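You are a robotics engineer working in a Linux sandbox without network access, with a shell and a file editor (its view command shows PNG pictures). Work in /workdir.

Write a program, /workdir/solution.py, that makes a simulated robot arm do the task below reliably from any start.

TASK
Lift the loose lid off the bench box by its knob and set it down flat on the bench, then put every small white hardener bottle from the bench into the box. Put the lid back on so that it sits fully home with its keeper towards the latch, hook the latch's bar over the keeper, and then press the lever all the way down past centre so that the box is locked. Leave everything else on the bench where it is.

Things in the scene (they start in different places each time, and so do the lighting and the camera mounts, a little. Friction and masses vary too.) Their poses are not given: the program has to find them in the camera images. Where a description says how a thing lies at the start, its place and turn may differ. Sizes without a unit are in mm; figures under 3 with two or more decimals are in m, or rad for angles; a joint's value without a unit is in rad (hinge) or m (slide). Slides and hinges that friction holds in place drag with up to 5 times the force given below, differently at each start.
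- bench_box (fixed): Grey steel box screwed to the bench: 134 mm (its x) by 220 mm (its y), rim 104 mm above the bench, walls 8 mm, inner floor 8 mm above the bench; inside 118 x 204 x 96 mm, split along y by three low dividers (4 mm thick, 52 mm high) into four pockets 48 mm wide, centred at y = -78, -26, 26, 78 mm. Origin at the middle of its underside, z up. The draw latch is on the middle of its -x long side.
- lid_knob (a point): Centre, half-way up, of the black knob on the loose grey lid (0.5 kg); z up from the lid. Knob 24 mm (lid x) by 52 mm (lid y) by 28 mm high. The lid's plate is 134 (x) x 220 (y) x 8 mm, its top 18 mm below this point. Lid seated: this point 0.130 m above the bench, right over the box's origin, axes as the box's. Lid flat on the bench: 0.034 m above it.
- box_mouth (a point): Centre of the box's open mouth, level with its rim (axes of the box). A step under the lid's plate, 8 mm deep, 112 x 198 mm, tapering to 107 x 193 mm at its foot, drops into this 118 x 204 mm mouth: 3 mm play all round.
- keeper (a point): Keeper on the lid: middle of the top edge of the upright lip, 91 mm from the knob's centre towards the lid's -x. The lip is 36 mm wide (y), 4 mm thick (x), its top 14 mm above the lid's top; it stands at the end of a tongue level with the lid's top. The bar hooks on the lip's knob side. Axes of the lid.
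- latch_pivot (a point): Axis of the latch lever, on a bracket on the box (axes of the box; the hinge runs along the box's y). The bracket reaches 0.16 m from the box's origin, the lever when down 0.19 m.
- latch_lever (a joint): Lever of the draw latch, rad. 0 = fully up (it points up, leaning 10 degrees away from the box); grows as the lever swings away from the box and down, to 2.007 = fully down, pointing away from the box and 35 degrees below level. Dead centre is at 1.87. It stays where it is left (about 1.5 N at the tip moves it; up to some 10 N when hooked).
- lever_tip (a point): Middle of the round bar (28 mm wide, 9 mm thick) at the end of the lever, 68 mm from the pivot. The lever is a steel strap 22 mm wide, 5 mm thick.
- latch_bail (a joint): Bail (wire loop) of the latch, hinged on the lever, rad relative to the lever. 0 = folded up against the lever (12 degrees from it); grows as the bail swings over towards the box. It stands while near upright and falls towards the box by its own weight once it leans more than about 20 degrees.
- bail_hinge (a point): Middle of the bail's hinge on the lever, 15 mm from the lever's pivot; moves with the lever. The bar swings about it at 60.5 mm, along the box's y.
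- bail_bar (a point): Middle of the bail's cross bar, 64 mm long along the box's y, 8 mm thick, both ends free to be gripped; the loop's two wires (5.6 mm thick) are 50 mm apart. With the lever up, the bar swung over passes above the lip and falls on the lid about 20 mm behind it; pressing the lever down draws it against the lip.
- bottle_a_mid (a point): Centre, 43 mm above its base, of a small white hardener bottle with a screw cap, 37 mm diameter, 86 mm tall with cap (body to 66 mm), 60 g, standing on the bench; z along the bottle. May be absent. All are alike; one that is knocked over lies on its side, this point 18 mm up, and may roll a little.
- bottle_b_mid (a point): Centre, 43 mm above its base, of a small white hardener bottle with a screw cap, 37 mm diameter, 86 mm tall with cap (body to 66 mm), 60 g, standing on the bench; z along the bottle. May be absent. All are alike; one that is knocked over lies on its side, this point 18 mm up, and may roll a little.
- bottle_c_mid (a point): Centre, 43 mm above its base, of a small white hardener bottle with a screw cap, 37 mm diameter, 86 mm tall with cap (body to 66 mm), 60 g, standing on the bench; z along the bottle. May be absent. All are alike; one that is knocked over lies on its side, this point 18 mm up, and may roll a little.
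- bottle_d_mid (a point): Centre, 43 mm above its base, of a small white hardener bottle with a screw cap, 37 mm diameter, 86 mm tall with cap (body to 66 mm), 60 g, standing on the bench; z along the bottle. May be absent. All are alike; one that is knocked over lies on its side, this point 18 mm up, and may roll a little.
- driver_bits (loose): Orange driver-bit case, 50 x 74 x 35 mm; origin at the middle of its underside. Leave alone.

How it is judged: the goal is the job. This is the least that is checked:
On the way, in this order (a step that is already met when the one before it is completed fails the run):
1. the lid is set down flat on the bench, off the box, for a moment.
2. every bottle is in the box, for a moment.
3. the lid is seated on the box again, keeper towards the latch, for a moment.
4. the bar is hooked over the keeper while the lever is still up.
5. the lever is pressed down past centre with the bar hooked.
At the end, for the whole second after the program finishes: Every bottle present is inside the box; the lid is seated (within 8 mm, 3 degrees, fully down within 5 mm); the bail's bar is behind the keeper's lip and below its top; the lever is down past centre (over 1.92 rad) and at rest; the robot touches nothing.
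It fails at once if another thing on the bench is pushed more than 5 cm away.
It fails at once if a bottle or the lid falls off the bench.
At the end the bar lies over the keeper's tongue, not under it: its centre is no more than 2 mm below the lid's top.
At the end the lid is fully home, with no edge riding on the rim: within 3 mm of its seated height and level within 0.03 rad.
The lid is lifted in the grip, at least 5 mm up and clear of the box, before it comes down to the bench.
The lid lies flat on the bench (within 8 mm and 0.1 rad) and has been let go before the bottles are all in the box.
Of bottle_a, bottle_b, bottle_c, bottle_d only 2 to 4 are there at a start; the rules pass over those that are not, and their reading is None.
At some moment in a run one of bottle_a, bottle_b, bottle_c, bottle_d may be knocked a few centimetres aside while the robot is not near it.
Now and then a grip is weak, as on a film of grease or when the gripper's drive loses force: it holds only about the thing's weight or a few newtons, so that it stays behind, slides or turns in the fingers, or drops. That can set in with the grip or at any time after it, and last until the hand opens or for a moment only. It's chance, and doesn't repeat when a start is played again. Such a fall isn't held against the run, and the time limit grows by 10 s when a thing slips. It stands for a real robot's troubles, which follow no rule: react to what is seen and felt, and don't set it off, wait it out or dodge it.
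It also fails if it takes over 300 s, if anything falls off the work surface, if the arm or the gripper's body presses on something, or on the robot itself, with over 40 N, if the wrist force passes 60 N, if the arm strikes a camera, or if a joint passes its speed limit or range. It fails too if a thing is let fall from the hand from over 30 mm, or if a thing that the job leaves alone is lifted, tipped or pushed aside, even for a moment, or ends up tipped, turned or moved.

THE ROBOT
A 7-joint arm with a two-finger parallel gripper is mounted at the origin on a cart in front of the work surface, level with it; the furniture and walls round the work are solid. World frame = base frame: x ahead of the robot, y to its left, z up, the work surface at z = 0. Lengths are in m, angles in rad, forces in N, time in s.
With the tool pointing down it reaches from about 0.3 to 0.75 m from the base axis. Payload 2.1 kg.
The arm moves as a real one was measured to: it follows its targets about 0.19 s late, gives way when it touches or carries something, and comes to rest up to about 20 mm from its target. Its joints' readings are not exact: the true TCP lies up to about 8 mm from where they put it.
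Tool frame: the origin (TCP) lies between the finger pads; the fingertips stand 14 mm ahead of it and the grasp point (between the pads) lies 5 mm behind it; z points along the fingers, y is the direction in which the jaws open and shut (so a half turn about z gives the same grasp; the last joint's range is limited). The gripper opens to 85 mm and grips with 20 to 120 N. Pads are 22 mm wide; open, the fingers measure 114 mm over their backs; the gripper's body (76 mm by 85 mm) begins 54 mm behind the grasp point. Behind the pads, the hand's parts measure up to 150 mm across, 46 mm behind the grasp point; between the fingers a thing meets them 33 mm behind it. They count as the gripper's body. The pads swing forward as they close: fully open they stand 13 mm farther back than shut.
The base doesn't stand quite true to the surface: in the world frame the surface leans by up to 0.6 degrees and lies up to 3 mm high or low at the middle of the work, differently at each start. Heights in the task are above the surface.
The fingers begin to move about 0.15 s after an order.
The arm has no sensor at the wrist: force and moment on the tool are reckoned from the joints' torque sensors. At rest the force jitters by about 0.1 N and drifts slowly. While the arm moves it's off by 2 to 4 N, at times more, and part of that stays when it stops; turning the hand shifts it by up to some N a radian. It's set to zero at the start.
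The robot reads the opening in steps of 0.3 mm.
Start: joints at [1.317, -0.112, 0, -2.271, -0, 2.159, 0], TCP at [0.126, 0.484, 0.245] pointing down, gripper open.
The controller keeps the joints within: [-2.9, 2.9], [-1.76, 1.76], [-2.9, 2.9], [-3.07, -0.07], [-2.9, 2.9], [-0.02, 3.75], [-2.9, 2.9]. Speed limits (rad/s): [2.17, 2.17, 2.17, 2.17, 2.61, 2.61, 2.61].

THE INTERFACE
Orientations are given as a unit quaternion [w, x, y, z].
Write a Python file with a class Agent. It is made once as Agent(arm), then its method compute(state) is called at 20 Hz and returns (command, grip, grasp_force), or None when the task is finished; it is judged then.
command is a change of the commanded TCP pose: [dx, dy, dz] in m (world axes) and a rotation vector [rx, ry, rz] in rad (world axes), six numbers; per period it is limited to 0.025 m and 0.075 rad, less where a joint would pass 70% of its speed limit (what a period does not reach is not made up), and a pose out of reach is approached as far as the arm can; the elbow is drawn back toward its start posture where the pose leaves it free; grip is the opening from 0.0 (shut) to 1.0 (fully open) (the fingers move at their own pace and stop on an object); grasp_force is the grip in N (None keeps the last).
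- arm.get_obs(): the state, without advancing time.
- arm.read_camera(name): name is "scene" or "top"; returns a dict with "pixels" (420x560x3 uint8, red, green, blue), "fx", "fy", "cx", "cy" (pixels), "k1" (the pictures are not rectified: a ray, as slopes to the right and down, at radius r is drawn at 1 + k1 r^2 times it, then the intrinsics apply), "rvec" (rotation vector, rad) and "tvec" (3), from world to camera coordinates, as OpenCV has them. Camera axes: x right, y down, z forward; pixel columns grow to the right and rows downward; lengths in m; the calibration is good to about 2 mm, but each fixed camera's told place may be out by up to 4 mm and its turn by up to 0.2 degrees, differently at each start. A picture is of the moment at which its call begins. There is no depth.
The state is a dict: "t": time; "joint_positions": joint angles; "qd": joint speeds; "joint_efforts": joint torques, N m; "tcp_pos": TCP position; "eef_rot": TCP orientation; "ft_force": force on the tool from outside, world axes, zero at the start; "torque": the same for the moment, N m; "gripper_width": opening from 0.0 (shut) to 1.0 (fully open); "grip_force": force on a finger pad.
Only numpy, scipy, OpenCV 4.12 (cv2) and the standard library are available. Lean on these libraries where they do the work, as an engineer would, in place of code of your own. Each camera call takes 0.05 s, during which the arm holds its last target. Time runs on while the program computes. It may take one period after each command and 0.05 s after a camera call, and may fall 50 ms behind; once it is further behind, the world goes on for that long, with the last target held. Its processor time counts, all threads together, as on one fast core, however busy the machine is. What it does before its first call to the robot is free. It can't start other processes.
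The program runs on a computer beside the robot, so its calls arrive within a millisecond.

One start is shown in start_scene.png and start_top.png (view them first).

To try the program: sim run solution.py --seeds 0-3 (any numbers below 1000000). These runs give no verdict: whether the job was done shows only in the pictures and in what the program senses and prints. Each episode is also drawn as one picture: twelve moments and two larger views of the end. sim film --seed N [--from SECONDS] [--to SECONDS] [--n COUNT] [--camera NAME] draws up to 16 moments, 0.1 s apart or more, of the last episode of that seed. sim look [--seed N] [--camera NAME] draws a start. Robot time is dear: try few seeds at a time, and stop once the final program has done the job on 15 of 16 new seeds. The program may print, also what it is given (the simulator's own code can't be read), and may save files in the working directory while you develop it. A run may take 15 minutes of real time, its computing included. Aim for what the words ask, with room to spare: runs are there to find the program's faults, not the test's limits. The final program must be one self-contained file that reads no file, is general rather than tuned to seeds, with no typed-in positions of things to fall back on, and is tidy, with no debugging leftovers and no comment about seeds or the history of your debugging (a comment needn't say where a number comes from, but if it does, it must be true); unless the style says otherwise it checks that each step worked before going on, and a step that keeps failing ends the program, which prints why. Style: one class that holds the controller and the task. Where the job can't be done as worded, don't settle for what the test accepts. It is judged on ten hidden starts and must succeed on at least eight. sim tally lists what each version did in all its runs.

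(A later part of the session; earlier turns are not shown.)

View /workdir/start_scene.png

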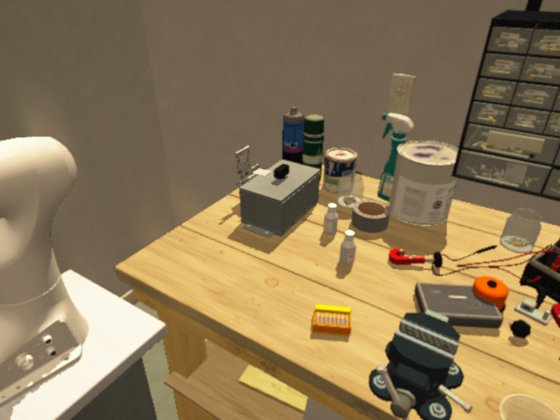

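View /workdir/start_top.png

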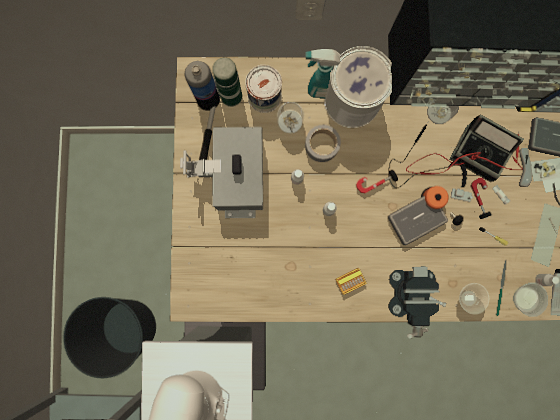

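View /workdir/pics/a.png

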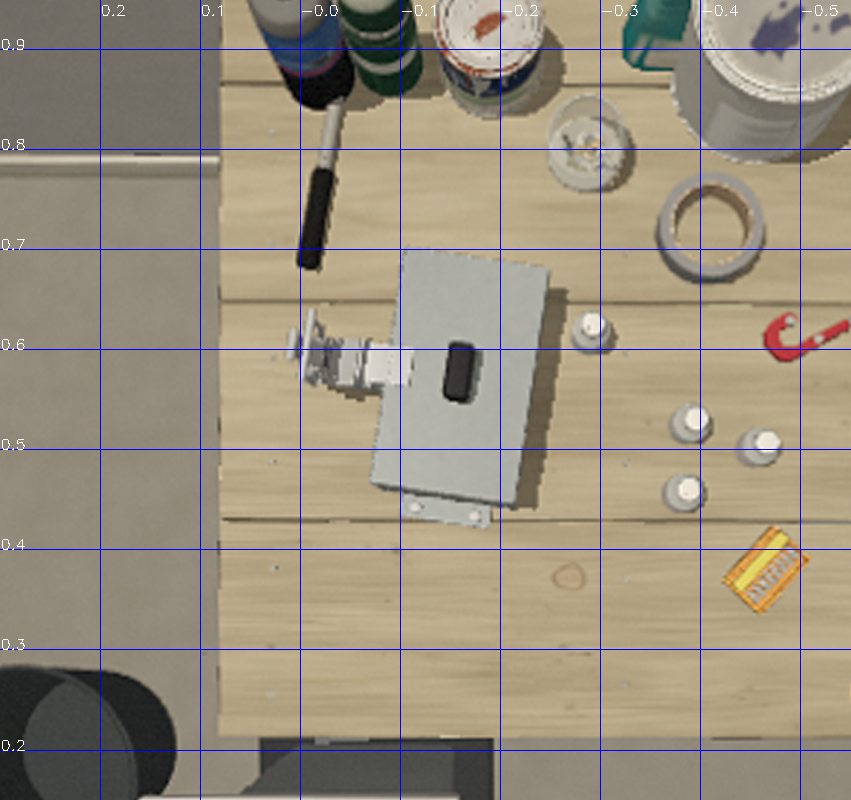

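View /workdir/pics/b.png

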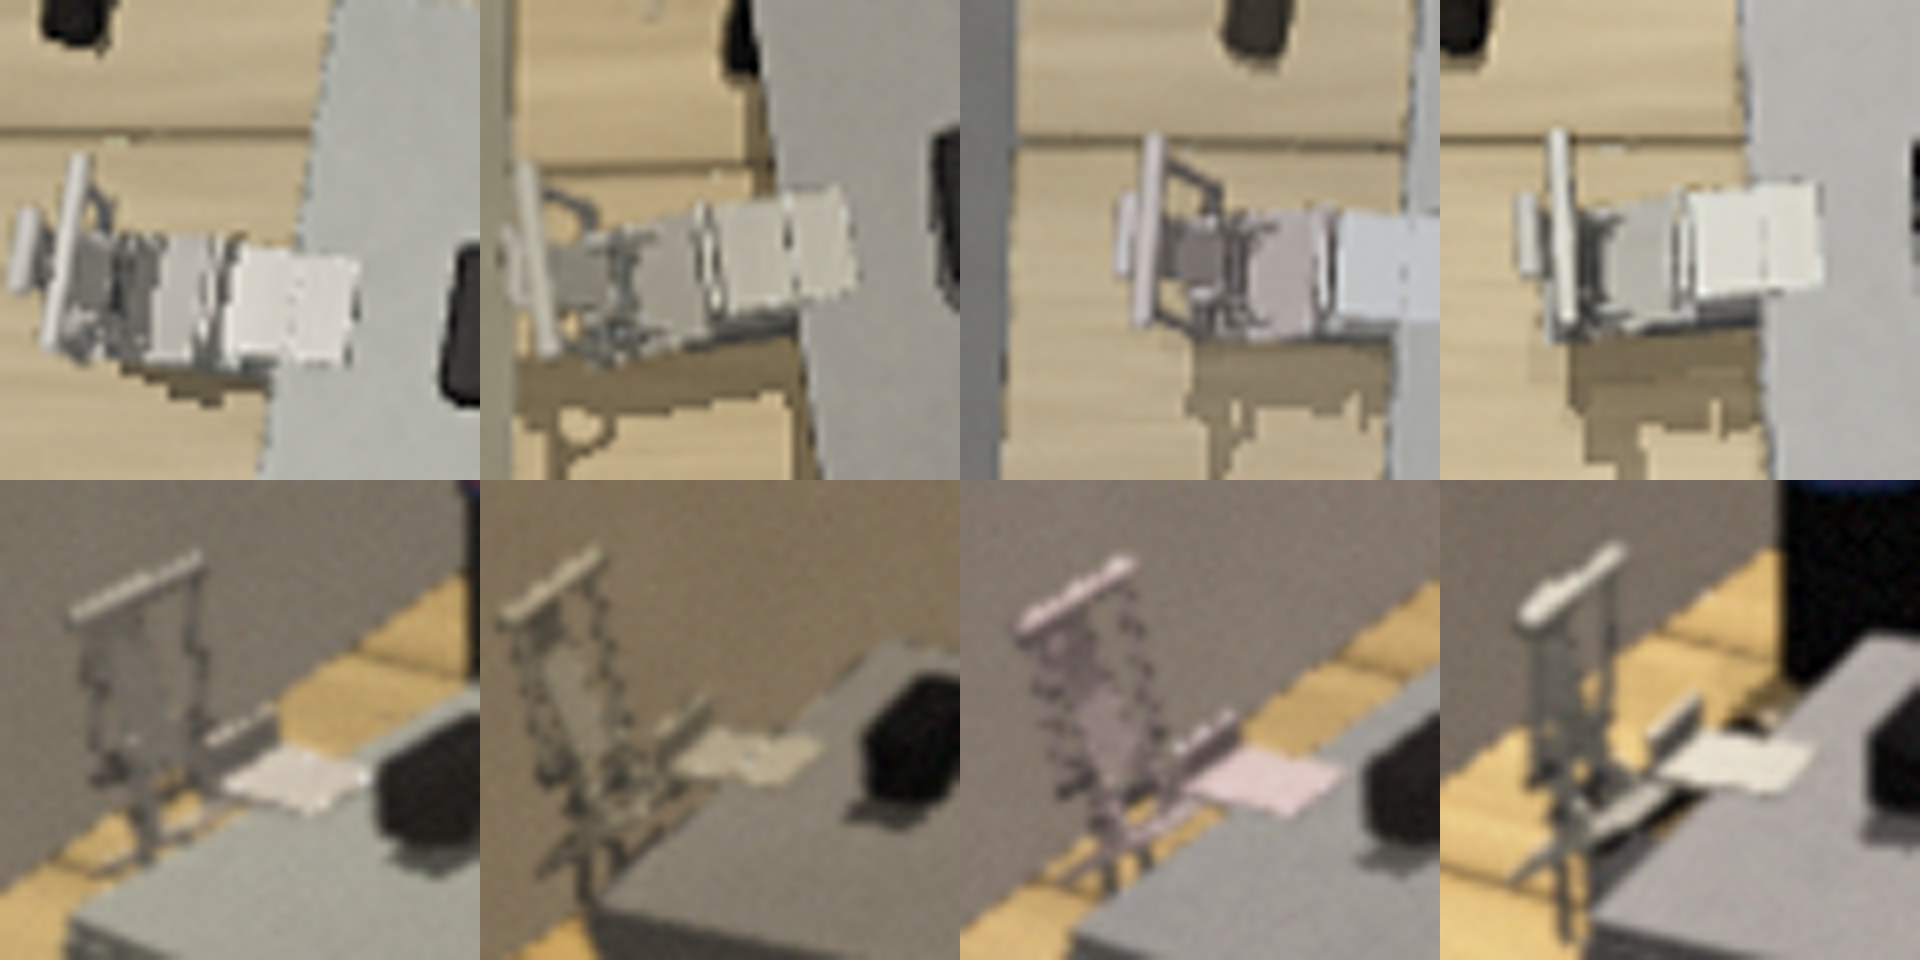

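```bash
cd /workdir; cat > dev/probe.py <<'E'
import numpy as np, pickle, time, os
from scipy.spatial.transform import Rotation as Rot
def down(yaw): return Rot.from_euler('z',yaw)*Rot.from_euler('x',np.pi)
class Agent:
    def __init__(s, arm):
        s.arm=arm; s.g=s.run(); s.log=[]; s.im={}; s.grip=1.; s.tag=''
    def compute(s, st):
        s.st=st; s.p=st['tcp_pos']; s.R=Rot.from_quat(st['eef_rot'],scalar_first=True)
        try: c=next(s.g)
        except StopIteration:
            pickle.dump((s.log,s.im),open('/workdir/data/probe.pkl','wb')); return None
        s.log.append(dict(st,cp=s.cp.copy(),cR=s.cR.as_quat(),tag=s.tag))
        return c,s.grip,40
    def to(s,p,R):
        c=np.r_[p-s.cp,(R*s.cR.inv()).as_rotvec()]; s.cp=np.array(p); s.cR=R; return c
    def move(s,p,R,T):
        p0,R0=s.cp,s.cR; w=(R*R0.inv()).as_rotvec(); n=int(T*20)
        for i in range(1,n+1):
            a=i/n; a=a*a*(3-2*a)
            yield s.to(p0+a*(np.array(p)-p0),Rot.from_rotvec(a*w)*R0)
    def wait(s,T):
        for i in range(int(T*20)): yield np.zeros(6)
    def settle(s,p,R,T,k=.12):
        for i in range(int(T*20)):
            yield s.to(s.cp+k*(p-s.p),Rot.from_rotvec(k*(R*s.R.inv()).as_rotvec())*s.cR)
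    def snap(s,n): s.im[n]={c:s.arm.read_camera(c) for c in('top','scene')}; s.im[n]['st']=s.st
    def run(s):
        s.cp=s.p.copy(); s.cR=s.R
        for i,(p,y,T) in enumerate([((.38,.25,.28),.5,2),((.33,-.15,.25),0,2.5),((.56,-.16,.22),0,1.5)]):
            s.tag='mv%d'%i; yield from s.move(p,down(y),T)
            s.tag='w%d'%i; yield from s.wait(1.5)
            s.tag='s%d'%i; yield from s.settle(np.array(p),down(y),2.5); s.snap(i)
        s.grip=0; s.tag='close'; yield from s.wait(1.2); s.snap(3)
        p=np.array([.50,-.15,.15]); s.tag='mv'; yield from s.move(p,down(0),1); yield from s.wait(.4)
        s.tag='s';yield from s.settle(p,down(0),1.5)
        s.tag='dn'; f0=s.st['ft_force']
        for i in range(100):
            yield s.to(s.cp+[0,0,-.001],s.cR)
            if s.st['ft_force'][2]-f0[2]>20: break
        s.tag='hold'; yield from s.wait(1); s.snap(4)
        s.tag='up'; yield from s.move(s.cp+[0,0,.08],s.cR,1); yield from s.wait(.6)
        s.tag='slowx'
        for i in range(40): yield s.to(s.cp+[-.001,0,0],s.cR)
        s.tag='slowy'
        for i in range(40): yield s.to(s.cp+[0,.001,0],s.cR)
        s.tag='w';yield from s.wait(1)
E
sim run dev/probe.py --seeds 0; cat > dev/pl.py <<'E'
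import pickle,numpy as np
from scipy.spatial.transform import Rotation as Rot
np.set_printoptions(precision=1,suppress=True,linewidth=200)
L,im=pickle.load(open('data/probe.pkl','rb'))
for l in L[::3]:
    R=Rot.from_quat(l['eef_rot'],scalar_first=True)
    print('%.2f'%l['t'],l['tag'],l['tcp_pos']*1e3,(l['cp']-l['tcp_pos'])*1e3,(Rot.from_quat(l['cR'])*R.inv()).as_rotvec(degrees=True),l['ft_force'],'%.3f %.1f'%(l['gripper_width'],l['grip_force']))
E
python3 dev/pl.py; ls pics pics/run
```

```text
seed 0: ran (34.2 s)
  peaks (forces smoothed over 0.04 s; joint_speed as a share of its limit): {'wrist_N': 23.34, 'joint_speed': 0.33}
seed 0 drawn, picture: /workdir/pics/film_13_0.png
1 run
0.00 mv0 [125.5 483.9 243.4] [ 0.5 -0.4  0.1] [ 0.  -0.  -0.1] [0. 0. 0.] 1.000 0.0
0.15 mv0 [125.5 483.9 243.4] [ 7.1 -6.5  1. ] [ 0.  -0.  -1.3] [ 0.  0. -0.] 1.000 0.0
0.30 mv0 [126.8 483.6 243.4] [ 19.4 -18.6   3. ] [ 0.  -0.  -3.6] [-1.9 -1.7  0.2] 1.000 0.0
0.45 mv0 [136.4 480.  242.6] [ 28.9 -32.6   6.5] [ 0.1 -0.1 -5.9] [-2.1  0.2 -1.1] 1.000 0.0
0.60 mv0 [155.  469.1 242.2] [ 33.7 -43.3  10.3] [ 0.2 -0.3 -7.4] [-0.3 -0.  -0.9] 1.000 0.0
0.75 mv0 [178.6 451.9 244.5] [ 36.5 -50.3  11.7] [-0.1 -0.5 -8.3] [-0.1  1.4 -0.7] 1.000 0.0
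0.90 mv0 [205.7 429.3 248.9] [ 37.5 -53.6  11.4] [-0.3 -0.4 -8.9] [ 1.   1.2 -1.1] 1.000 0.0
1.05 mv0 [234.2 402.8 253.9] [ 37.6 -53.3  10.5] [-0.4 -0.3 -9.2] [ 1.2 -0.1 -1.8] 1.000 0.0
1.20 mv0 [263.3 374.9 258.8] [ 36.2 -50.9   9.6] [-0.5 -0.2 -9.1] [ 2.5  0.1 -1.2] 1.000 0.0
1.35 mv0 [291.8 347.3 263.4] [ 33.3 -46.7   8.7] [-0.6 -0.1 -8.6] [ 1.9 -1.8 -0.8] 1.000 0.0
1.50 mv0 [318.2 321.  267.1] [ 28.9 -40.8   8.2] [-0.7 -0.  -7.8] [ 2.4  0.6 -0.6] 1.000 0.0
1.65 mv0 [340.6 296.9 268.7] [ 23.9 -32.7   9.1] [-0.9  0.1 -6.6] [ 4.9 -0.2 -2.4] 1.000 0.0
1.80 mv0 [358.2 276.7 269.7] [ 17.7 -22.9   9.7] [-1.   0.1 -5. ] [ 3.8 -3.2 -0.9] 1.000 0.0
1.95 mv0 [371.2 262.2 272.6] [  8.8 -12.2   7.4] [-1.2  0.2 -3. ] [ 4.3 -0.8 -1.2] 1.000 0.0
2.10 w0 [378.7 253.9 275.2] [ 1.3 -3.9  4.8] [-1.2  0.4 -1.5] [ 2.7 -2.5 -1.7] 1.000 0.0
2.25 w0 [381.  251.2 276. ] [-1.  -1.2  4. ] [-1.3  0.4 -1. ] [ 2.2 -1.4 -1.3] 1.000 0.0
2.40 w0 [380.9 251.3 276.2] [-0.9 -1.3  3.8] [-1.1  0.5 -1. ] [ 2.  -1.2 -1.9] 1.000 0.0
2.55 w0 [380.8 251.4 276.6] [-0.8 -1.4  3.4] [-1.   0.7 -1. ] [ 2.8 -2.  -1.7] 1.000 0.0
2.70 w0 [381.1 251.  276.9] [-1.1 -1.   3.1] [-0.8  0.8 -1. ] [ 3.3 -2.  -1.8] 1.000 0.0
2.85 w0 [381.4 250.4 277.2] [-1.4 -0.4  2.8] [-0.7  0.9 -0.9] [ 2.9 -2.7 -1.5] 1.000 0.0
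3.00 w0 [381.7 250.  277.5] [-1.7  0.   2.5] [-0.6  1.  -0.9] [ 4.  -2.1 -1.3] 1.000 0.0
3.15 w0 [381.9 249.6 277.7] [-1.9  0.4  2.3] [-0.5  1.1 -0.8] [ 4.7 -2.4 -2.1] 1.000 0.0
3.30 w0 [382.  249.4 277.9] [-2.   0.6  2.1] [-0.4  1.2 -0.8] [ 4.4 -2.2 -1.2] 1.000 0.0
3.45 w0 [382.  249.4 278. ] [-2.   0.6  2. ] [-0.4  1.2 -0.7] [ 3.8 -2.4 -1. ] 1.000 0.0
3.60 s0 [381.9 249.5 278. ] [-2.6  0.7  2.7] [-0.5  1.7 -0.8] [ 3.3 -2.  -1.1] 1.000 0.0
3.75 s0 [380.8 249.1 277.7] [-2.   1.3  3.8] [-0.5  1.8 -0.8] [ 3.3 -1.6 -2.4] 1.000 0.0
3.90 s0 [379.6 248.8 278. ] [-0.7  2.   4.3] [-0.5  1.7 -0.7] [ 3.5 -3.  -1. ] 1.000 0.0
4.05 s0 [379.2 249.  278.9] [-0.1  2.2  3.9] [-0.5  1.6 -0.6] [ 2.8 -1.2 -1. ] 1.000 0.0
4.20 s0 [379.5 249.5 279.7] [-0.2  2.   3.3] [-0.4  1.5 -0.5] [ 3.2 -1.1 -0.6] 1.000 0.0
4.35 s0 [379.9 250.  280. ] [-0.5  1.6  3. ] [-0.4  1.4 -0.3] [ 3.5 -2.3 -2. ] 1.000 0.0
4.50 s0 [380.2 250.3 280. ] [-0.9  1.2  3.1] [-0.3  1.3 -0.2] [ 3.7 -2.4 -1.4] 1.000 0.0
4.65 s0 [380.3 250.4 279.9] [-1.1  1.   3.2] [-0.2  1.3 -0. ] [ 3.3 -2.4 -1.4] 1.000 0.0
4.80 s0 [380.3 250.4 279.9] [-1.2  0.8  3.2] [-0.2  1.3  0.2] [ 3.2 -2.4 -1.5] 1.000 0.0
4.95 s0 [380.3 250.4 280. ] [-1.3  0.6  3.2] [-0.2  1.3  0.4] [ 3.1 -2.3 -1.7] 1.000 0.0
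5.10 s0 [380.3 250.4 280. ] [-1.4  0.5  3.1] [-0.1  1.3  0.6] [ 2.9 -2.7 -1.6] 1.000 0.0
5.25 s0 [380.3 250.5 280.1] [-1.5  0.3  3.1] [-0.1  1.4  0.8] [ 2.5 -3.2 -1.3] 1.000 0.0
5.40 s0 [380.3 250.5 280.1] [-1.5  0.1  3. ] [-0.   1.4  1. ] [ 2.8 -2.7 -1.4] 1.000 0.0
5.55 s0 [380.3 250.4 280.1] [-1.7 -0.   2.9] [-0.   1.4  1. ] [ 3.1 -3.  -1. ] 1.000 0.0
5.70 s0 [380.4 250.3 280.2] [-1.9 -0.   2.8] [-0.   1.3  0.9] [ 2.8 -3.2 -1.7] 1.000 0.0
5.85 s0 [380.4 250.2 280.2] [-2.1 -0.   2.7] [-0.   1.3  0.8] [ 3.1 -2.7 -1.5] 1.000 0.0
6.00 mv1 [380.4 250.2 280.2] [-2.2 -0.5  2.6] [-0.   1.3  0.7] [ 3.6 -2.8 -1.3] 1.000 0.0
6.25 mv1 [380.5 250.2 280.3] [-3.1 -7.3  2. ] [-0.   1.3  0.2] [ 3.3 -2.4 -1.8] 1.000 0.0
6.40 mv1 [381.1 248.3 280.1] [ -5.5 -19.5   1. ] [ 0.   1.2 -0.6] [ 3.7 -2.2 -0.7] 1.000 0.0
6.55 mv1 [383.4 241.7 279.3] [-10.2 -33.2   0.1] [ 0.2  0.8 -1.4] [ 2.7 -1.5 -0.6] 1.000 0.0
6.70 mv1 [384.7 228.2 276.6] [-14.6 -45.1   0.8] [ 0.3  0.4 -2. ] [ 4.7 -0.4 -1.4] 1.000 0.0
6.85 mv1 [383.5 207.1 274.1] [-16.9 -53.7   0.8] [ 0.1 -0.1 -2.4] [ 4.1 -0.9 -1.3] 1.000 0.0
7.00 mv1 [381.2 179.1 272.6] [-18.5 -58.4  -0.4] [-0.1 -0.3 -2.7] [ 3.3 -2.2 -2. ] 1.000 0.0
7.15 mv1 [377.8 146.2 271.1] [-19.4 -60.3  -1.8] [-0.1 -0.4 -3. ] [ 3.4 -4.2  0.1] 1.000 0.0
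7.30 mv1 [373.6 110.8 269.1] [-19.5 -60.7  -2.6] [-0.1 -0.4 -3.1] [ 4.4 -5.  -1.4] 1.000 0.0
7.45 mv1 [368.9  73.9 266.5] [-19.1 -59.7  -3.1] [-0.2 -0.3 -3.2] [ 5.1 -4.6 -2. ] 1.000 0.0
7.60 mv1 [363.8  36.7 263.9] [-18.2 -57.3  -3.2] [-0.2 -0.3 -3.1] [ 5.7 -3.7 -1. ] 1.000 0.0
7.75 mv1 [358.2   0.2 261.2] [-16.6 -53.5  -3.3] [-0.3 -0.2 -2.9] [ 5.1 -4.5 -0.7] 1.000 0.0
7.90 mv1 [352.2 -34.3 258.9] [-14.1 -48.6  -3.4] [-0.4 -0.2 -2.6] [ 4.9 -3.6 -0.7] 1.000 0.0
8.05 mv1 [346.1 -65.9 256.8] [-11.1 -42.4  -3.4] [-0.4 -0.4 -2.2] [ 5.2 -3.8 -0.8] 1.000 0.0
8.20 mv1 [339.8 -93.2 255.4] [ -7.2 -35.5  -3.7] [-0.6 -0.5 -1.6] [ 4.3 -5.2  0.3] 1.000 0.0
8.35 mv1 [ 333.1 -114.8  254.5] [ -2.2 -27.9  -3.9] [-0.8 -0.6 -1. ] [ 4.7 -6.1 -1.2] 1.000 0.0
8.50 mv1 [ 328.3 -130.8  253.9] [  1.8 -18.8  -3.8] [-0.9 -0.4 -0.2] [ 5.4 -4.1 -0.8] 1.000 0.0
8.65 w1 [ 325.7 -141.8  252.4] [ 4.3 -8.2 -2.4] [-0.8 -0.3  0.5] [ 3.9 -5.6  0.1] 1.000 0.0
8.80 w1 [ 324.4 -147.4  250.7] [ 5.6 -2.6 -0.7] [-0.6 -0.4  0.8] [ 5.  -5.2 -1. ] 1.000 0.0
8.95 w1 [ 324.2 -148.8  250.4] [ 5.8 -1.2 -0.4] [-0.2 -0.5  0.7] [ 3.7 -5.  -0.3] 1.000 0.0
9.10 w1 [ 324.6 -148.3  250.6] [ 5.4 -1.7 -0.6] [-0.1 -0.6  0.7] [ 3.3 -5.7 -0.8] 1.000 0.0
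9.25 w1 [ 324.6 -148.3  250.8] [ 5.4 -1.7 -0.8] [-0.1 -0.6  0.7] [ 3.3 -5.8 -0.1] 1.000 0.0
9.40 w1 [ 324.6 -148.4  250.8] [ 5.4 -1.6 -0.8] [-0.1 -0.6  0.7] [ 4.  -5.7 -0.5] 1.000 0.0
9.55 w1 [ 324.6 -148.5  250.9] [ 5.4 -1.5 -0.9] [-0.1 -0.6  0.7] [ 3.8 -5.8 -0.6] 1.000 0.0
9.70 w1 [ 324.6 -148.5  250.9] [ 5.4 -1.5 -0.9] [-0.1 -0.6  0.7] [ 3.7 -6.3 -0.5] 1.000 0.0
9.85 w1 [ 324.6 -148.5  250.9] [ 5.4 -1.5 -0.9] [-0.1 -0.6  0.7] [ 4.  -6.2 -0.2] 1.000 0.0
10.00 w1 [ 324.6 -148.5  251. ] [ 5.4 -1.5 -1. ] [-0.1 -0.6  0.7] [ 3.8 -6.7 -0.2] 1.000 0.0
10.15 s1 [ 324.7 -148.5  251. ] [ 6.6 -1.8 -1.2] [-0.1 -0.8  0.9] [ 3.9 -6.4 -0.1] 1.000 0.0
10.30 s1 [ 325.2 -148.7  251. ] [ 7.9 -2.2 -1.6] [-0.1 -0.9  1. ] [ 4.4 -6.6  0.1] 1.000 0.0
10.45 s1 [ 326.7 -149.   250.8] [ 7.8 -2.2 -1.7] [-0.1 -0.8  1. ] [ 4.  -4.8 -0.7] 1.000 0.0
10.60 s1 [ 328.1 -149.4  250.1] [ 7.3 -2.2 -1.1] [-0.1 -0.7  0.9] [ 4.3 -5.   0.2] 1.000 0.0
10.75 s1 [ 329.  -149.6  249.4] [ 6.8 -2.1 -0.3] [-0.1 -0.7  0.8] [ 3.8 -5.   0.4] 1.000 0.0
10.90 s1 [ 329.5 -149.7  249. ] [ 6.6 -2.1  0.4] [-0.1 -0.7  0.7] [ 4.  -4.6  0.9] 1.000 0.0
11.05 s1 [ 329.6 -149.7  249. ] [ 6.6 -2.2  0.8] [-0.1 -0.7  0.7] [ 4.1 -4.8  0.1] 1.000 0.0
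11.20 s1 [ 329.6 -149.7  249.2] [ 6.7 -2.3  0.9] [-0.1 -0.7  0.7] [ 3.7 -5.  -0.4] 1.000 0.0
11.35 s1 [ 329.6 -149.8  249.4] [ 6.9 -2.3  1. ] [-0.1 -0.6  0.7] [ 3.  -5.  -0.8] 1.000 0.0
11.50 s1 [ 329.6 -149.8  249.6] [ 7.  -2.4  1. ] [-0.1 -0.6  0.7] [ 3.1 -4.9 -1.1] 1.000 0.0
11.65 s1 [ 329.6 -149.8  249.7] [ 7.2 -2.5  0.9] [-0.1 -0.6  0.7] [ 3.3 -4.7 -0.7] 1.000 0.0
11.80 s1 [ 329.6 -149.8  249.7] [ 7.4 -2.6  1. ] [-0.1 -0.6  0.7] [ 3.7 -4.9 -0.7] 1.000 0.0
11.95 s1 [ 329.6 -149.8  249.7] [ 7.5 -2.6  1.1] [-0.1 -0.6  0.7] [ 3.9 -5.  -1.1] 1.000 0.0
12.10 s1 [ 329.7 -149.9  249.8] [ 7.5 -2.6  1.1] [-0.1 -0.6  0.7] [ 3.7 -5.3 -1.1] 1.000 0.0
12.25 s1 [ 329.9 -149.9  249.9] [ 7.4 -2.6  1.1] [-0.1 -0.6  0.7] [ 3.8 -4.8 -1. ] 1.000 0.0
12.40 s1 [ 330.  -150.   249.9] [ 7.3 -2.5  1. ] [-0.1 -0.6  0.7] [ 3.2 -4.6 -0.7] 1.000 0.0
12.55 s1 [ 330.1 -150.   250. ] [ 7.2 -2.5  1. ] [-0.1 -0.6  0.7] [ 3.8 -4.7 -0.8] 1.000 0.0
12.80 mv2 [ 330.1 -150.1  250. ] [13.5 -2.6  0.2] [-0.1 -0.6  0.7] [ 4.1 -4.1 -0.8] 1.000 0.0
12.95 mv2 [ 331.8 -150.   250.2] [28.6 -3.3 -2.4] [-0.  -0.4  0.6] [ 3.8 -6.2 -0.6] 1.000 0.0
13.10 mv2 [ 340.6 -150.   250.6] [44.7 -4.1 -6.3] [0.1 0.1 0.4] [ 3.5 -4.3 -1.2] 1.000 0.0
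13.25 mv2 [ 358.1 -151.   250.1] [ 57.6  -4.2 -10. ] [ 0.3  0.5 -0.1] [ 2.1 -5.5 -1.9] 1.000 0.0
13.40 mv2 [ 383.  -153.2  247.9] [ 65.7  -3.1 -12.4] [ 0.4  0.7 -0.7] [ 1.  -4.2 -0.4] 1.000 0.0
13.55 mv2 [ 413.1 -155.9  244. ] [ 68.5  -1.4 -13.1] [ 0.5  0.6 -0.9] [ 3.9 -5.5 -1.2] 1.000 0.0
13.70 mv2 [ 446.  -157.6  238.8] [ 65.9  -0.7 -12.1] [ 0.5  0.4 -1. ] [ 4.  -5.8 -1. ] 1.000 0.0
13.85 mv2 [ 479.1 -158.7  233. ] [57.8 -0.5 -9.8] [ 0.4  0.2 -1.1] [ 3.9 -4.   1.7] 1.000 0.0
14.00 mv2 [ 509.8 -160.   227. ] [43.9  0.2 -6.2] [ 0.4  0.3 -1.1] [ 6.6 -4.4 -1. ] 1.000 0.0
14.15 mv2 [ 534.9 -161.4  221.4] [25.1  1.4 -1.4] [ 0.4  0.5 -1. ] [ 4.6 -4.8 -0.9] 1.000 0.0
14.30 w2 [ 551.2 -162.8  217.1] [8.8 2.8 2.9] [ 0.4  0.7 -1. ] [ 4.2 -5.5 -0.6] 1.000 0.0
14.45 w2 [ 557.5 -163.9  215. ] [2.5 3.9 5. ] [ 0.4  0.7 -1. ] [ 4.4 -6.3 -0.6] 1.000 0.0
14.60 w2 [ 558.8 -164.2  215.5] [1.2 4.2 4.5] [ 0.4  0.8 -0.9] [ 4.  -6.1 -0.8] 1.000 0.0
14.75 w2 [ 559.3 -164.4  216. ] [0.7 4.4 4. ] [ 0.4  0.9 -1. ] [ 3.9 -5.8 -1.6] 1.000 0.0
14.90 w2 [ 559.3 -164.3  216. ] [0.7 4.3 4. ] [ 0.4  0.9 -1. ] [ 4.  -5.8 -1.4] 1.000 0.0
15.05 w2 [ 559.3 -164.3  216. ] [0.7 4.3 4. ] [ 0.4  0.9 -1. ] [ 4.1 -5.8 -1.2] 1.000 0.0
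15.20 w2 [ 559.4 -164.1  216. ] [0.6 4.1 4. ] [ 0.4  0.9 -1. ] [ 3.6 -6.1 -1. ] 1.000 0.0
15.35 w2 [ 559.4 -164.   216. ] [0.6 4.  4. ] [ 0.4  0.9 -1. ] [ 3.8 -6.2 -0.9] 1.000 0.0
15.50 w2 [ 559.4 -163.9  216. ] [0.6 3.9 4. ] [ 0.4  0.9 -1. ] [ 3.7 -6.3 -1.3] 1.000 0.0
15.65 w2 [ 559.5 -163.8  216. ] [0.5 3.8 4. ] [ 0.4  0.9 -1. ] [ 4.2 -6.4 -1.4] 1.000 0.0
15.80 s2 [ 559.5 -163.7  216. ] [0.7 5.1 5.4] [ 0.6  1.2 -1.4] [ 4.2 -5.9 -1.6] 1.000 0.0
15.95 s2 [ 559.2 -163.1  216.5] [1.2 5.7 6.3] [ 0.7  1.3 -1.5] [ 3.9 -4.6 -1.2] 1.000 0.0
16.10 s2 [ 559.1 -161.9  218.1] [1.7 5.3 5.5] [ 0.7  1.3 -1.4] [ 4.3 -4.6 -0.9] 1.000 0.0
16.25 s2 [ 559.2 -160.8  219.9] [1.8 4.6 4. ] [ 0.7  1.2 -1.3] [ 4.1 -5.5  0.2] 1.000 0.0
16.40 s2 [ 559.3 -160.1  221.1] [2.  4.1 2.5] [ 0.8  1.1 -1.2] [ 2.8 -5.7 -0.6] 1.000 0.0
16.55 s2 [ 559.5 -159.9  221.4] [2.1 3.8 1.8] [ 0.8  1.1 -1.1] [ 4.3 -4.8 -0.9] 1.000 0.0
16.70 s2 [ 559.7 -159.8  220.9] [2.  3.6 1.9] [ 0.7  1.  -1.1] [ 3.6 -4.7 -1.2] 1.000 0.0
16.85 s2 [ 559.9 -159.7  220.2] [1.8 3.5 2.4] [ 0.7  1.  -1.1] [ 4.  -4.6 -1.2] 1.000 0.0
17.00 s2 [ 560.1 -159.7  219.8] [1.6 3.3 2.9] [ 0.7  0.9 -1. ] [ 4.6 -6.1 -1.2] 1.000 0.0
17.15 s2 [ 560.2 -159.7  219.7] [1.5 3.2 3. ] [ 0.6  0.9 -1. ] [ 4.3 -5.9 -0.9] 1.000 0.0
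17.30 s2 [ 560.2 -159.7  219.8] [1.3 3.1 3.1] [ 0.6  0.9 -1. ] [ 4.5 -6.  -1. ] 1.000 0.0
17.45 s2 [ 560.3 -159.7  219.8] [1.2 3.1 3.1] [ 0.6  0.9 -1. ] [ 4.4 -6.1 -0.8] 1.000 0.0
17.60 s2 [ 560.3 -159.7  219.8] [1.1 3.  3.2] [ 0.6  0.9 -1. ] [ 4.4 -6.5 -1.3] 1.000 0.0
17.75 s2 [ 560.3 -159.7  219.8] [1.  2.9 3.3] [ 0.6  0.9 -0.9] [ 4.4 -6.2 -1.3] 1.000 0.0
17.90 s2 [ 560.3 -159.7  219.8] [0.9 2.8 3.3] [ 0.6  0.8 -0.9] [ 4.3 -6.1 -1.1] 1.000 0.0
18.05 s2 [ 560.3 -159.7  219.8] [0.8 2.7 3.4] [ 0.6  0.8 -0.9] [ 4.5 -6.2 -1.1] 1.000 0.0
18.20 close [ 560.3 -159.7  219.8] [0.8 2.6 3.5] [ 0.6  0.8 -0.9] [ 4.3 -6.2 -1.3] 1.000 0.0
18.45 close [ 560.2 -159.9  219.8] [0.8 2.7 3.4] [ 0.6  0.8 -0.9] [ 4.3 -6.9 -1.1] 1.000 0.0
18.60 close [ 560.2 -159.9  219.8] [0.8 2.8 3.4] [ 0.6  0.8 -0.9] [ 4.4 -6.8 -0.7] 0.775 0.0
18.75 close [ 560.2 -159.9  219.8] [0.8 2.8 3.4] [ 0.6  0.8 -0.9] [ 4.5 -6.7 -1.2] 0.515 0.0
18.90 close [ 560.2 -160.   219.8] [0.8 2.8 3.4] [ 0.6  0.8 -0.9] [ 4.7 -6.9 -1.3] 0.236 0.0
19.05 close [ 560.2 -160.   219.8] [0.8 2.9 3.4] [ 0.6  0.8 -0.9] [ 5.1 -7.1 -1.1] 0.004 0.0
19.20 close [ 560.2 -160.   219.8] [0.8 2.9 3.4] [ 0.6  0.8 -0.9] [ 4.9 -6.9 -1.1] 0.000 0.0
19.35 close [ 560.2 -160.1  219.8] [0.8 2.9 3.4] [ 0.6  0.8 -0.9] [ 4.6 -6.7 -1.3] 0.000 0.0
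19.50 mv [ 560.2 -160.1  219.8] [0.4 3.  2.9] [ 0.6  0.8 -0.8] [ 4.7 -6.7 -1.2] 0.000 0.0
19.75 mv [ 560.2 -160.1  219.8] [-5.5  3.7 -4.2] [ 0.5  0.7 -0.7] [ 4.9 -6.5 -1.1] 0.000 0.0
19.90 mv [ 559.7 -160.3  219.1] [-15.9   5.1 -16.5] [ 0.4  0.5 -0.6] [ 5.6 -6.   0.1] 0.000 0.0
20.05 mv [ 552.9 -159.2  211.3] [-22.4   5.7 -24.7] [ 0.  -0.6 -0.3] [ 4.7 -4.5  0.7] 0.000 0.0
20.20 mv [ 543.8 -158.   194.7] [-26.6   6.  -24. ] [-0.2 -1.1  0.1] [ 4.9 -5.  -0.6] 0.000 0.0
20.35 mv [ 532.6 -156.3  174.4] [-26.2   5.6 -16.8] [-0.3 -1.4  0.4] [ 4.  -6.9 -1. ] 0.000 0.0
20.50 mv [ 520.3 -154.2  157.3] [-19.9   4.1  -6.8] [-0.3 -1.4  0.6] [ 4.9 -5.5 -1.2] 0.000 0.0
20.65 mv [ 510.1 -152.2  146.6] [-10.1   2.2   3.4] [-0.3 -1.4  0.7] [ 5.4 -5.7 -1.8] 0.000 0.0
20.80 mv [ 504.9 -150.9  143.4] [-4.9  0.9  6.6] [-0.3 -1.4  0.7] [ 3.8 -5.  -0.2] 0.000 0.0
20.95 mv [ 504.  -150.7  144.6] [-4.   0.7  5.4] [-0.3 -1.3  0.7] [ 4.  -4.9 -1.1] 0.000 0.0
21.10 s [ 504.1 -150.7  145.8] [-5.6  1.   5.9] [-0.3 -1.6  1. ] [ 4.  -5.3 -0.4] 0.000 0.0
21.25 s [ 504.  -150.7  146.2] [-6.9  1.2  6.9] [-0.3 -1.8  1.2] [ 4.2 -5.4  0.2] 0.000 0.0
21.40 s [ 503.1 -150.5  147. ] [-7.3  1.2  7.3] [-0.3 -1.7  1.2] [ 4.9 -4.7  0.3] 0.000 0.0
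21.55 s [ 501.6 -150.2  148.5] [-6.6  1.   6.5] [-0.2 -1.6  1.1] [ 4.9 -4.2 -1.8] 0.000 0.0
21.70 s [ 500.2 -150.   150. ] [-5.3  0.8  5.2] [-0.1 -1.4  0.9] [ 4.7 -5.1 -2.1] 0.000 0.0
21.85 s [ 499.2 -149.9  150.9] [-4.1  0.7  4.1] [-0.  -1.3  0.8] [ 5.6 -4.2 -0.8] 0.000 0.0
22.00 s [ 498.8 -149.8  151. ] [-3.3  0.5  3.6] [ 0.  -1.3  0.8] [ 4.7 -4.6 -0.5] 0.000 0.0
22.15 s [ 498.7 -149.8  150.9] [-2.8  0.5  3.4] [ 0.1 -1.3  0.7] [ 4.6 -4.4 -0.7] 0.000 0.0
22.30 s [ 498.7 -149.8  150.9] [-2.3  0.4  3. ] [ 0.1 -1.2  0.7] [ 4.8 -4.4 -0.6] 0.000 0.0
22.45 s [ 498.7 -149.9  150.9] [-1.8  0.4  2.7] [ 0.2 -1.2  0.7] [ 4.9 -4.4 -0.5] 0.000 0.0
22.60 dn [ 498.7 -149.9  150.9] [-1.8  0.4 -0.3] [ 0.2 -1.2  0.7] [ 4.9 -4.3 -0.7] 0.000 0.0
22.75 dn [ 498.7 -149.9  150.6] [-1.8  0.4 -3. ] [ 0.2 -1.2  0.7] [ 5.5 -4.4 -1.2] 0.000 0.0
22.90 dn [ 498.1 -149.7  149.3] [-1.2  0.3 -4.7] [ 0.2 -1.1  0.7] [ 5.2 -3.8 -0.1] 0.000 0.0
23.05 dn [ 497.1 -149.4  147.5] [-0.2 -0.1 -5.9] [ 0.2 -1.   0.7] [ 4.2 -6.7  0.6] 0.000 0.0
23.20 dn [ 496.4 -149.2  145.5] [ 0.5 -0.3 -6.8] [ 0.2 -1.   0.7] [ 3.1 -4.9 -0.4] 0.000 0.0
23.35 dn [ 496.1 -149.1  142.7] [ 0.8 -0.4 -7.1] [ 0.2 -1.   0.7] [ 4.5 -4.8 -0.4] 0.000 0.0
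23.50 dn [ 496.1 -149.1  139.6] [ 0.8 -0.4 -7. ] [ 0.2 -1.   0.7] [ 4.2 -4.8  0. ] 0.000 0.0
23.65 dn [ 496.1 -149.1  136.4] [ 0.7 -0.4 -6.8] [ 0.2 -1.   0.7] [ 3.6 -7.2  0.2] 0.000 0.0
23.80 dn [ 496.2 -149.1  133.3] [ 0.7 -0.4 -6.7] [ 0.2 -1.   0.7] [ 4.1 -6.1 -0.6] 0.000 0.0
23.95 dn [ 496.2 -149.1  130.3] [ 0.6 -0.4 -6.7] [ 0.2 -1.   0.7] [ 4.2 -4.7 -1.4] 0.000 0.0
24.10 dn [ 496.5 -149.1  130.1] [ 0.4 -0.3 -9.4] [ 0.2 -0.9  0.7] [ 3.3 -5.   1.4] 0.000 1.7
24.25 dn [ 496.5 -149.1  130. ] [  0.4  -0.3 -12.4] [ 0.2 -0.9  0.7] [ 2.7 -4.6  4.8] 0.000 3.4
24.40 dn [ 496.6 -149.2  130. ] [  0.3  -0.3 -15.4] [ 0.2 -0.9  0.7] [ 2.  -5.1  6.6] 0.000 4.1
24.55 dn [ 497.1 -149.3  129.9] [ -0.2  -0.1 -18.3] [ 0.3 -0.7  0.7] [ 0.7 -3.7  8.9] 0.000 5.2
24.70 dn [ 497.5 -149.4  129.9] [ -0.6  -0.  -21.3] [ 0.3 -0.6  0.7] [-0.7 -3.1 11.4] 0.000 6.2
24.85 dn [ 497.9 -149.6  129.9] [ -1.1   0.1 -24.2] [ 0.4 -0.4  0.7] [-1.1 -3.4 13.5] 0.000 7.1
25.00 dn [ 498.2 -149.6  129.8] [ -1.3   0.2 -27.2] [ 0.4 -0.3  0.7] [-2.4 -3.  16.3] 0.000 8.5
25.15 dn [ 498.1 -149.6  129.8] [ -1.3   0.2 -30.1] [ 0.4 -0.3  0.7] [-3.3 -2.7 18.6] 0.000 9.8
25.30 hold [ 498.1 -149.6  129.7] [ -1.3   0.2 -30.1] [ 0.4 -0.3  0.7] [-4.4 -2.5 21.2] 0.000 11.0
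25.45 hold [ 498.1 -149.6  129.7] [ -1.3   0.2 -30.1] [ 0.4 -0.3  0.7] [-4.4 -2.5 21.2] 0.000 11.0
25.60 hold [ 498.1 -149.6  129.7] [ -1.3   0.2 -30.1] [ 0.4 -0.3  0.7] [-4.5 -2.7 21.2] 0.000 11.0
25.75 hold [ 498.1 -149.6  129.7] [ -1.3   0.2 -30.1] [ 0.4 -0.3  0.7] [-4.4 -2.6 21.3] 0.000 11.0
25.90 hold [ 498.1 -149.6  129.7] [ -1.3   0.2 -30.1] [ 0.4 -0.3  0.7] [-4.5 -2.4 21.4] 0.000 11.0
26.05 hold [ 498.1 -149.6  129.7] [ -1.3   0.2 -30.1] [ 0.4 -0.3  0.7] [-4.4 -2.5 21.4] 0.000 11.0
26.20 up [ 498.1 -149.6  129.7] [ -1.3   0.2 -29.5] [ 0.4 -0.3  0.7] [-4.6 -2.7 21.3] 0.000 11.0
26.45 up [ 498.1 -149.6  129.7] [ -1.3   0.2 -21.8] [ 0.4 -0.3  0.7] [-4.3 -2.6 21. ] 0.000 10.9
26.60 up [ 498.2 -149.6  129.8] [-1.3  0.2 -7.7] [ 0.4 -0.3  0.7] [-3.  -3.3 15.5] 0.000 8.2
26.75 up [ 498.3 -149.7  130. ] [-1.4  0.2  9.6] [ 0.4 -0.3  0.7] [-0.1 -4.   6.8] 0.000 3.9
26.90 up [ 498.4 -149.7  130.4] [-1.6  0.3 26.6] [ 0.4 -0.3  0.7] [ 2.7 -5.7 -1.2] 0.000 0.0
27.05 up [ 500.2 -150.3  136.5] [-3.4  0.8 34.8] [0.5 0.1 0.7] [ 5.  -5.3 -2.8] 0.000 0.0
27.20 up [ 501.5 -150.7  151.5] [-4.6  1.3 27.5] [0.6 0.3 0.7] [ 3.8 -4.9 -0.9] 0.000 0.0
27.35 up [ 501.8 -150.9  166.9] [-5.   1.4 12.7] [0.7 0.5 0.7] [ 4.4 -5.7 -0.3] 0.000 0.0
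27.50 up [ 501.4 -150.8  174.3] [-4.5  1.3  5.3] [0.7 0.7 0.7] [ 4.2 -4.4  0.4] 0.000 0.0
27.65 up [ 501.2 -150.7  174.9] [-4.4  1.3  4.7] [0.7 0.7 0.7] [ 3.8 -4.6 -0.2] 0.000 0.0
27.80 up [ 501.2 -150.7  174.9] [-4.3  1.2  4.7] [0.7 0.7 0.7] [ 3.5 -4.8 -0.3] 0.000 0.0
27.95 slowx [ 501.2 -150.7  174.9] [-6.3  1.2  4.7] [0.7 0.7 0.7] [ 3.5 -4.9 -0.2] 0.000 0.0
28.10 slowx [ 501.1 -150.7  174.8] [-9.2  1.2  4.8] [0.7 0.7 0.7] [ 3.8 -4.7 -0. ] 0.000 0.0
28.25 slowx [ 500.6 -151.   174.7] [-11.7   1.5   4.9] [0.7 0.6 0.7] [ 3.8 -4.8 -1.1] 0.000 0.0
28.40 slowx [ 499.9 -151.6  174.4] [-14.    2.1   5.2] [0.7 0.5 0.7] [ 5.  -4.7  0.2] 0.000 0.0
28.55 slowx [ 498.  -151.9  173.5] [-15.1   2.5   6.1] [0.7 0.4 0.7] [ 5.1 -6.1 -0.7] 0.000 0.0
28.70 slowx [ 495.2 -151.9  173.2] [-15.3   2.4   6.5] [0.6 0.3 0.7] [ 5.8 -4.  -0.6] 0.000 0.0
28.85 slowx [ 492.  -151.6  173.4] [-15.2   2.2   6.2] [0.6 0.2 0.7] [ 4.5 -3.5 -1.4] 0.000 0.0
29.00 slowx [ 488.8 -151.4  173.7] [-14.9   2.    5.9] [0.6 0.2 0.7] [ 5.  -5.9 -0.1] 0.000 0.0
29.15 slowx [ 485.5 -151.3  173.9] [-14.6   1.9   5.7] [0.6 0.1 0.7] [ 4.6 -6.8 -0.6] 0.000 0.0
29.30 slowx [ 482.2 -151.3  174. ] [-14.3   1.8   5.6] [0.6 0.  0.7] [ 5.3 -5.8 -1.4] 0.000 0.0
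29.45 slowx [ 478.9 -151.2  174.1] [-14.    1.8   5.6] [ 0.5 -0.1  0.7] [ 5.  -5.6 -1.4] 0.000 0.0
29.60 slowx [ 475.7 -151.1  174.1] [-13.8   1.7   5.5] [ 0.5 -0.1  0.7] [ 3.7 -5.5 -1.7] 0.000 0.0
29.75 slowx [ 472.4 -151.1  174.2] [-13.6   1.6   5.4] [ 0.5 -0.2  0.7] [ 5.4 -4.6 -1. ] 0.000 0.0
29.90 slowy [ 469.2 -151.   174.3] [-12.3   2.5   5.3] [ 0.5 -0.2  0.7] [ 3.8 -3.8 -1. ] 0.000 0.0
30.05 slowy [ 466.1 -150.8  174.5] [-9.2  5.3  5.2] [ 0.5 -0.3  0.7] [ 5.5 -6.1 -0.5] 0.000 0.0
30.20 slowy [ 464.2 -150.2  174.7] [-7.3  7.7  4.9] [ 0.4 -0.3  0.7] [ 5.1 -4.8 -0.4] 0.000 0.0
30.35 slowy [ 463.1 -149.7  174.9] [-6.2 10.2  4.7] [ 0.4 -0.3  0.7] [ 6.1 -5.2 -0.8] 0.000 0.0
30.50 slowy [ 462.5 -148.1  174.9] [-5.7 11.7  4.8] [ 0.4 -0.4  0.5] [ 6.1 -5.4 -0.5] 0.000 0.0
30.65 slowy [ 462.4 -145.4  174.8] [-5.5 12.   4.8] [ 0.4 -0.4  0.2] [ 4.6 -5.5 -0.3] 0.000 0.0
30.80 slowy [ 462.4 -142.4  174.8] [-5.5 11.9  4.8] [ 0.4 -0.4 -0.1] [ 4.7 -5.7  0.4] 0.000 0.0
30.95 slowy [ 462.4 -139.4  174.8] [-5.5 11.9  4.8] [ 0.4 -0.4 -0.3] [ 3.6 -5.8  0.4] 0.000 0.0
31.10 slowy [ 462.3 -136.5  174.9] [-5.4 12.1  4.7] [ 0.3 -0.4 -0.6] [ 3.9 -5.4  0.4] 0.000 0.0
31.25 slowy [ 462.2 -133.6  174.9] [-5.3 12.2  4.7] [ 0.3 -0.4 -0.8] [ 5.9 -5.6 -1.4] 0.000 0.0
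31.40 slowy [ 462.1 -130.6  174.9] [-5.3 12.2  4.7] [ 0.2 -0.4 -0.9] [ 5.3 -5.4 -0.8] 0.000 0.0
31.55 slowy [ 462.1 -127.5  175. ] [-5.3 12.1  4.7] [ 0.2 -0.4 -1. ] [ 3.6 -5.8 -0.3] 0.000 0.0
31.70 slowy [ 462.1 -124.4  175. ] [-5.3 12.   4.6] [ 0.2 -0.4 -1. ] [ 5.1 -5.3 -0.5] 0.000 0.0
31.85 slowy [ 462.1 -121.4  175. ] [-5.3 11.9  4.6] [ 0.2 -0.4 -1. ] [ 5.4 -5.5  0.2] 0.000 0.0
32.00 w [ 462.1 -118.3  175.1] [-5.2  8.9  4.6] [ 0.2 -0.4 -1. ] [ 5.2 -4.8 -0.6] 0.000 0.0
32.15 w [ 462.  -116.4  175.1] [-5.2  7.   4.5] [ 0.2 -0.5 -1. ] [ 4.8 -5.8 -0. ] 0.000 0.0
32.30 w [ 461.9 -116.2  175.2] [-5.1  6.7  4.4] [ 0.2 -0.4 -1. ] [ 4.7 -5.7  0.1] 0.000 0.0
32.45 w [ 461.9 -116.2  175.2] [-5.1  6.7  4.4] [ 0.2 -0.4 -1. ] [ 4.6 -5.5 -0.4] 0.000 0.0
32.60 w [ 461.9 -116.2  175.2] [-5.1  6.7  4.4] [ 0.2 -0.4 -1. ] [ 4.3 -5.7  0. ] 0.000 0.0
32.75 w [ 462.  -116.   175.2] [-5.1  6.6  4.4] [ 0.2 -0.4 -1. ] [ 4.5 -5.7  0.5] 0.000 0.0
pics:
a.png
b.png
film_13_0.png
look_1.png
m_scene.png
m_top.png
ls: cannot access 'pics/run': No such file or directory
```

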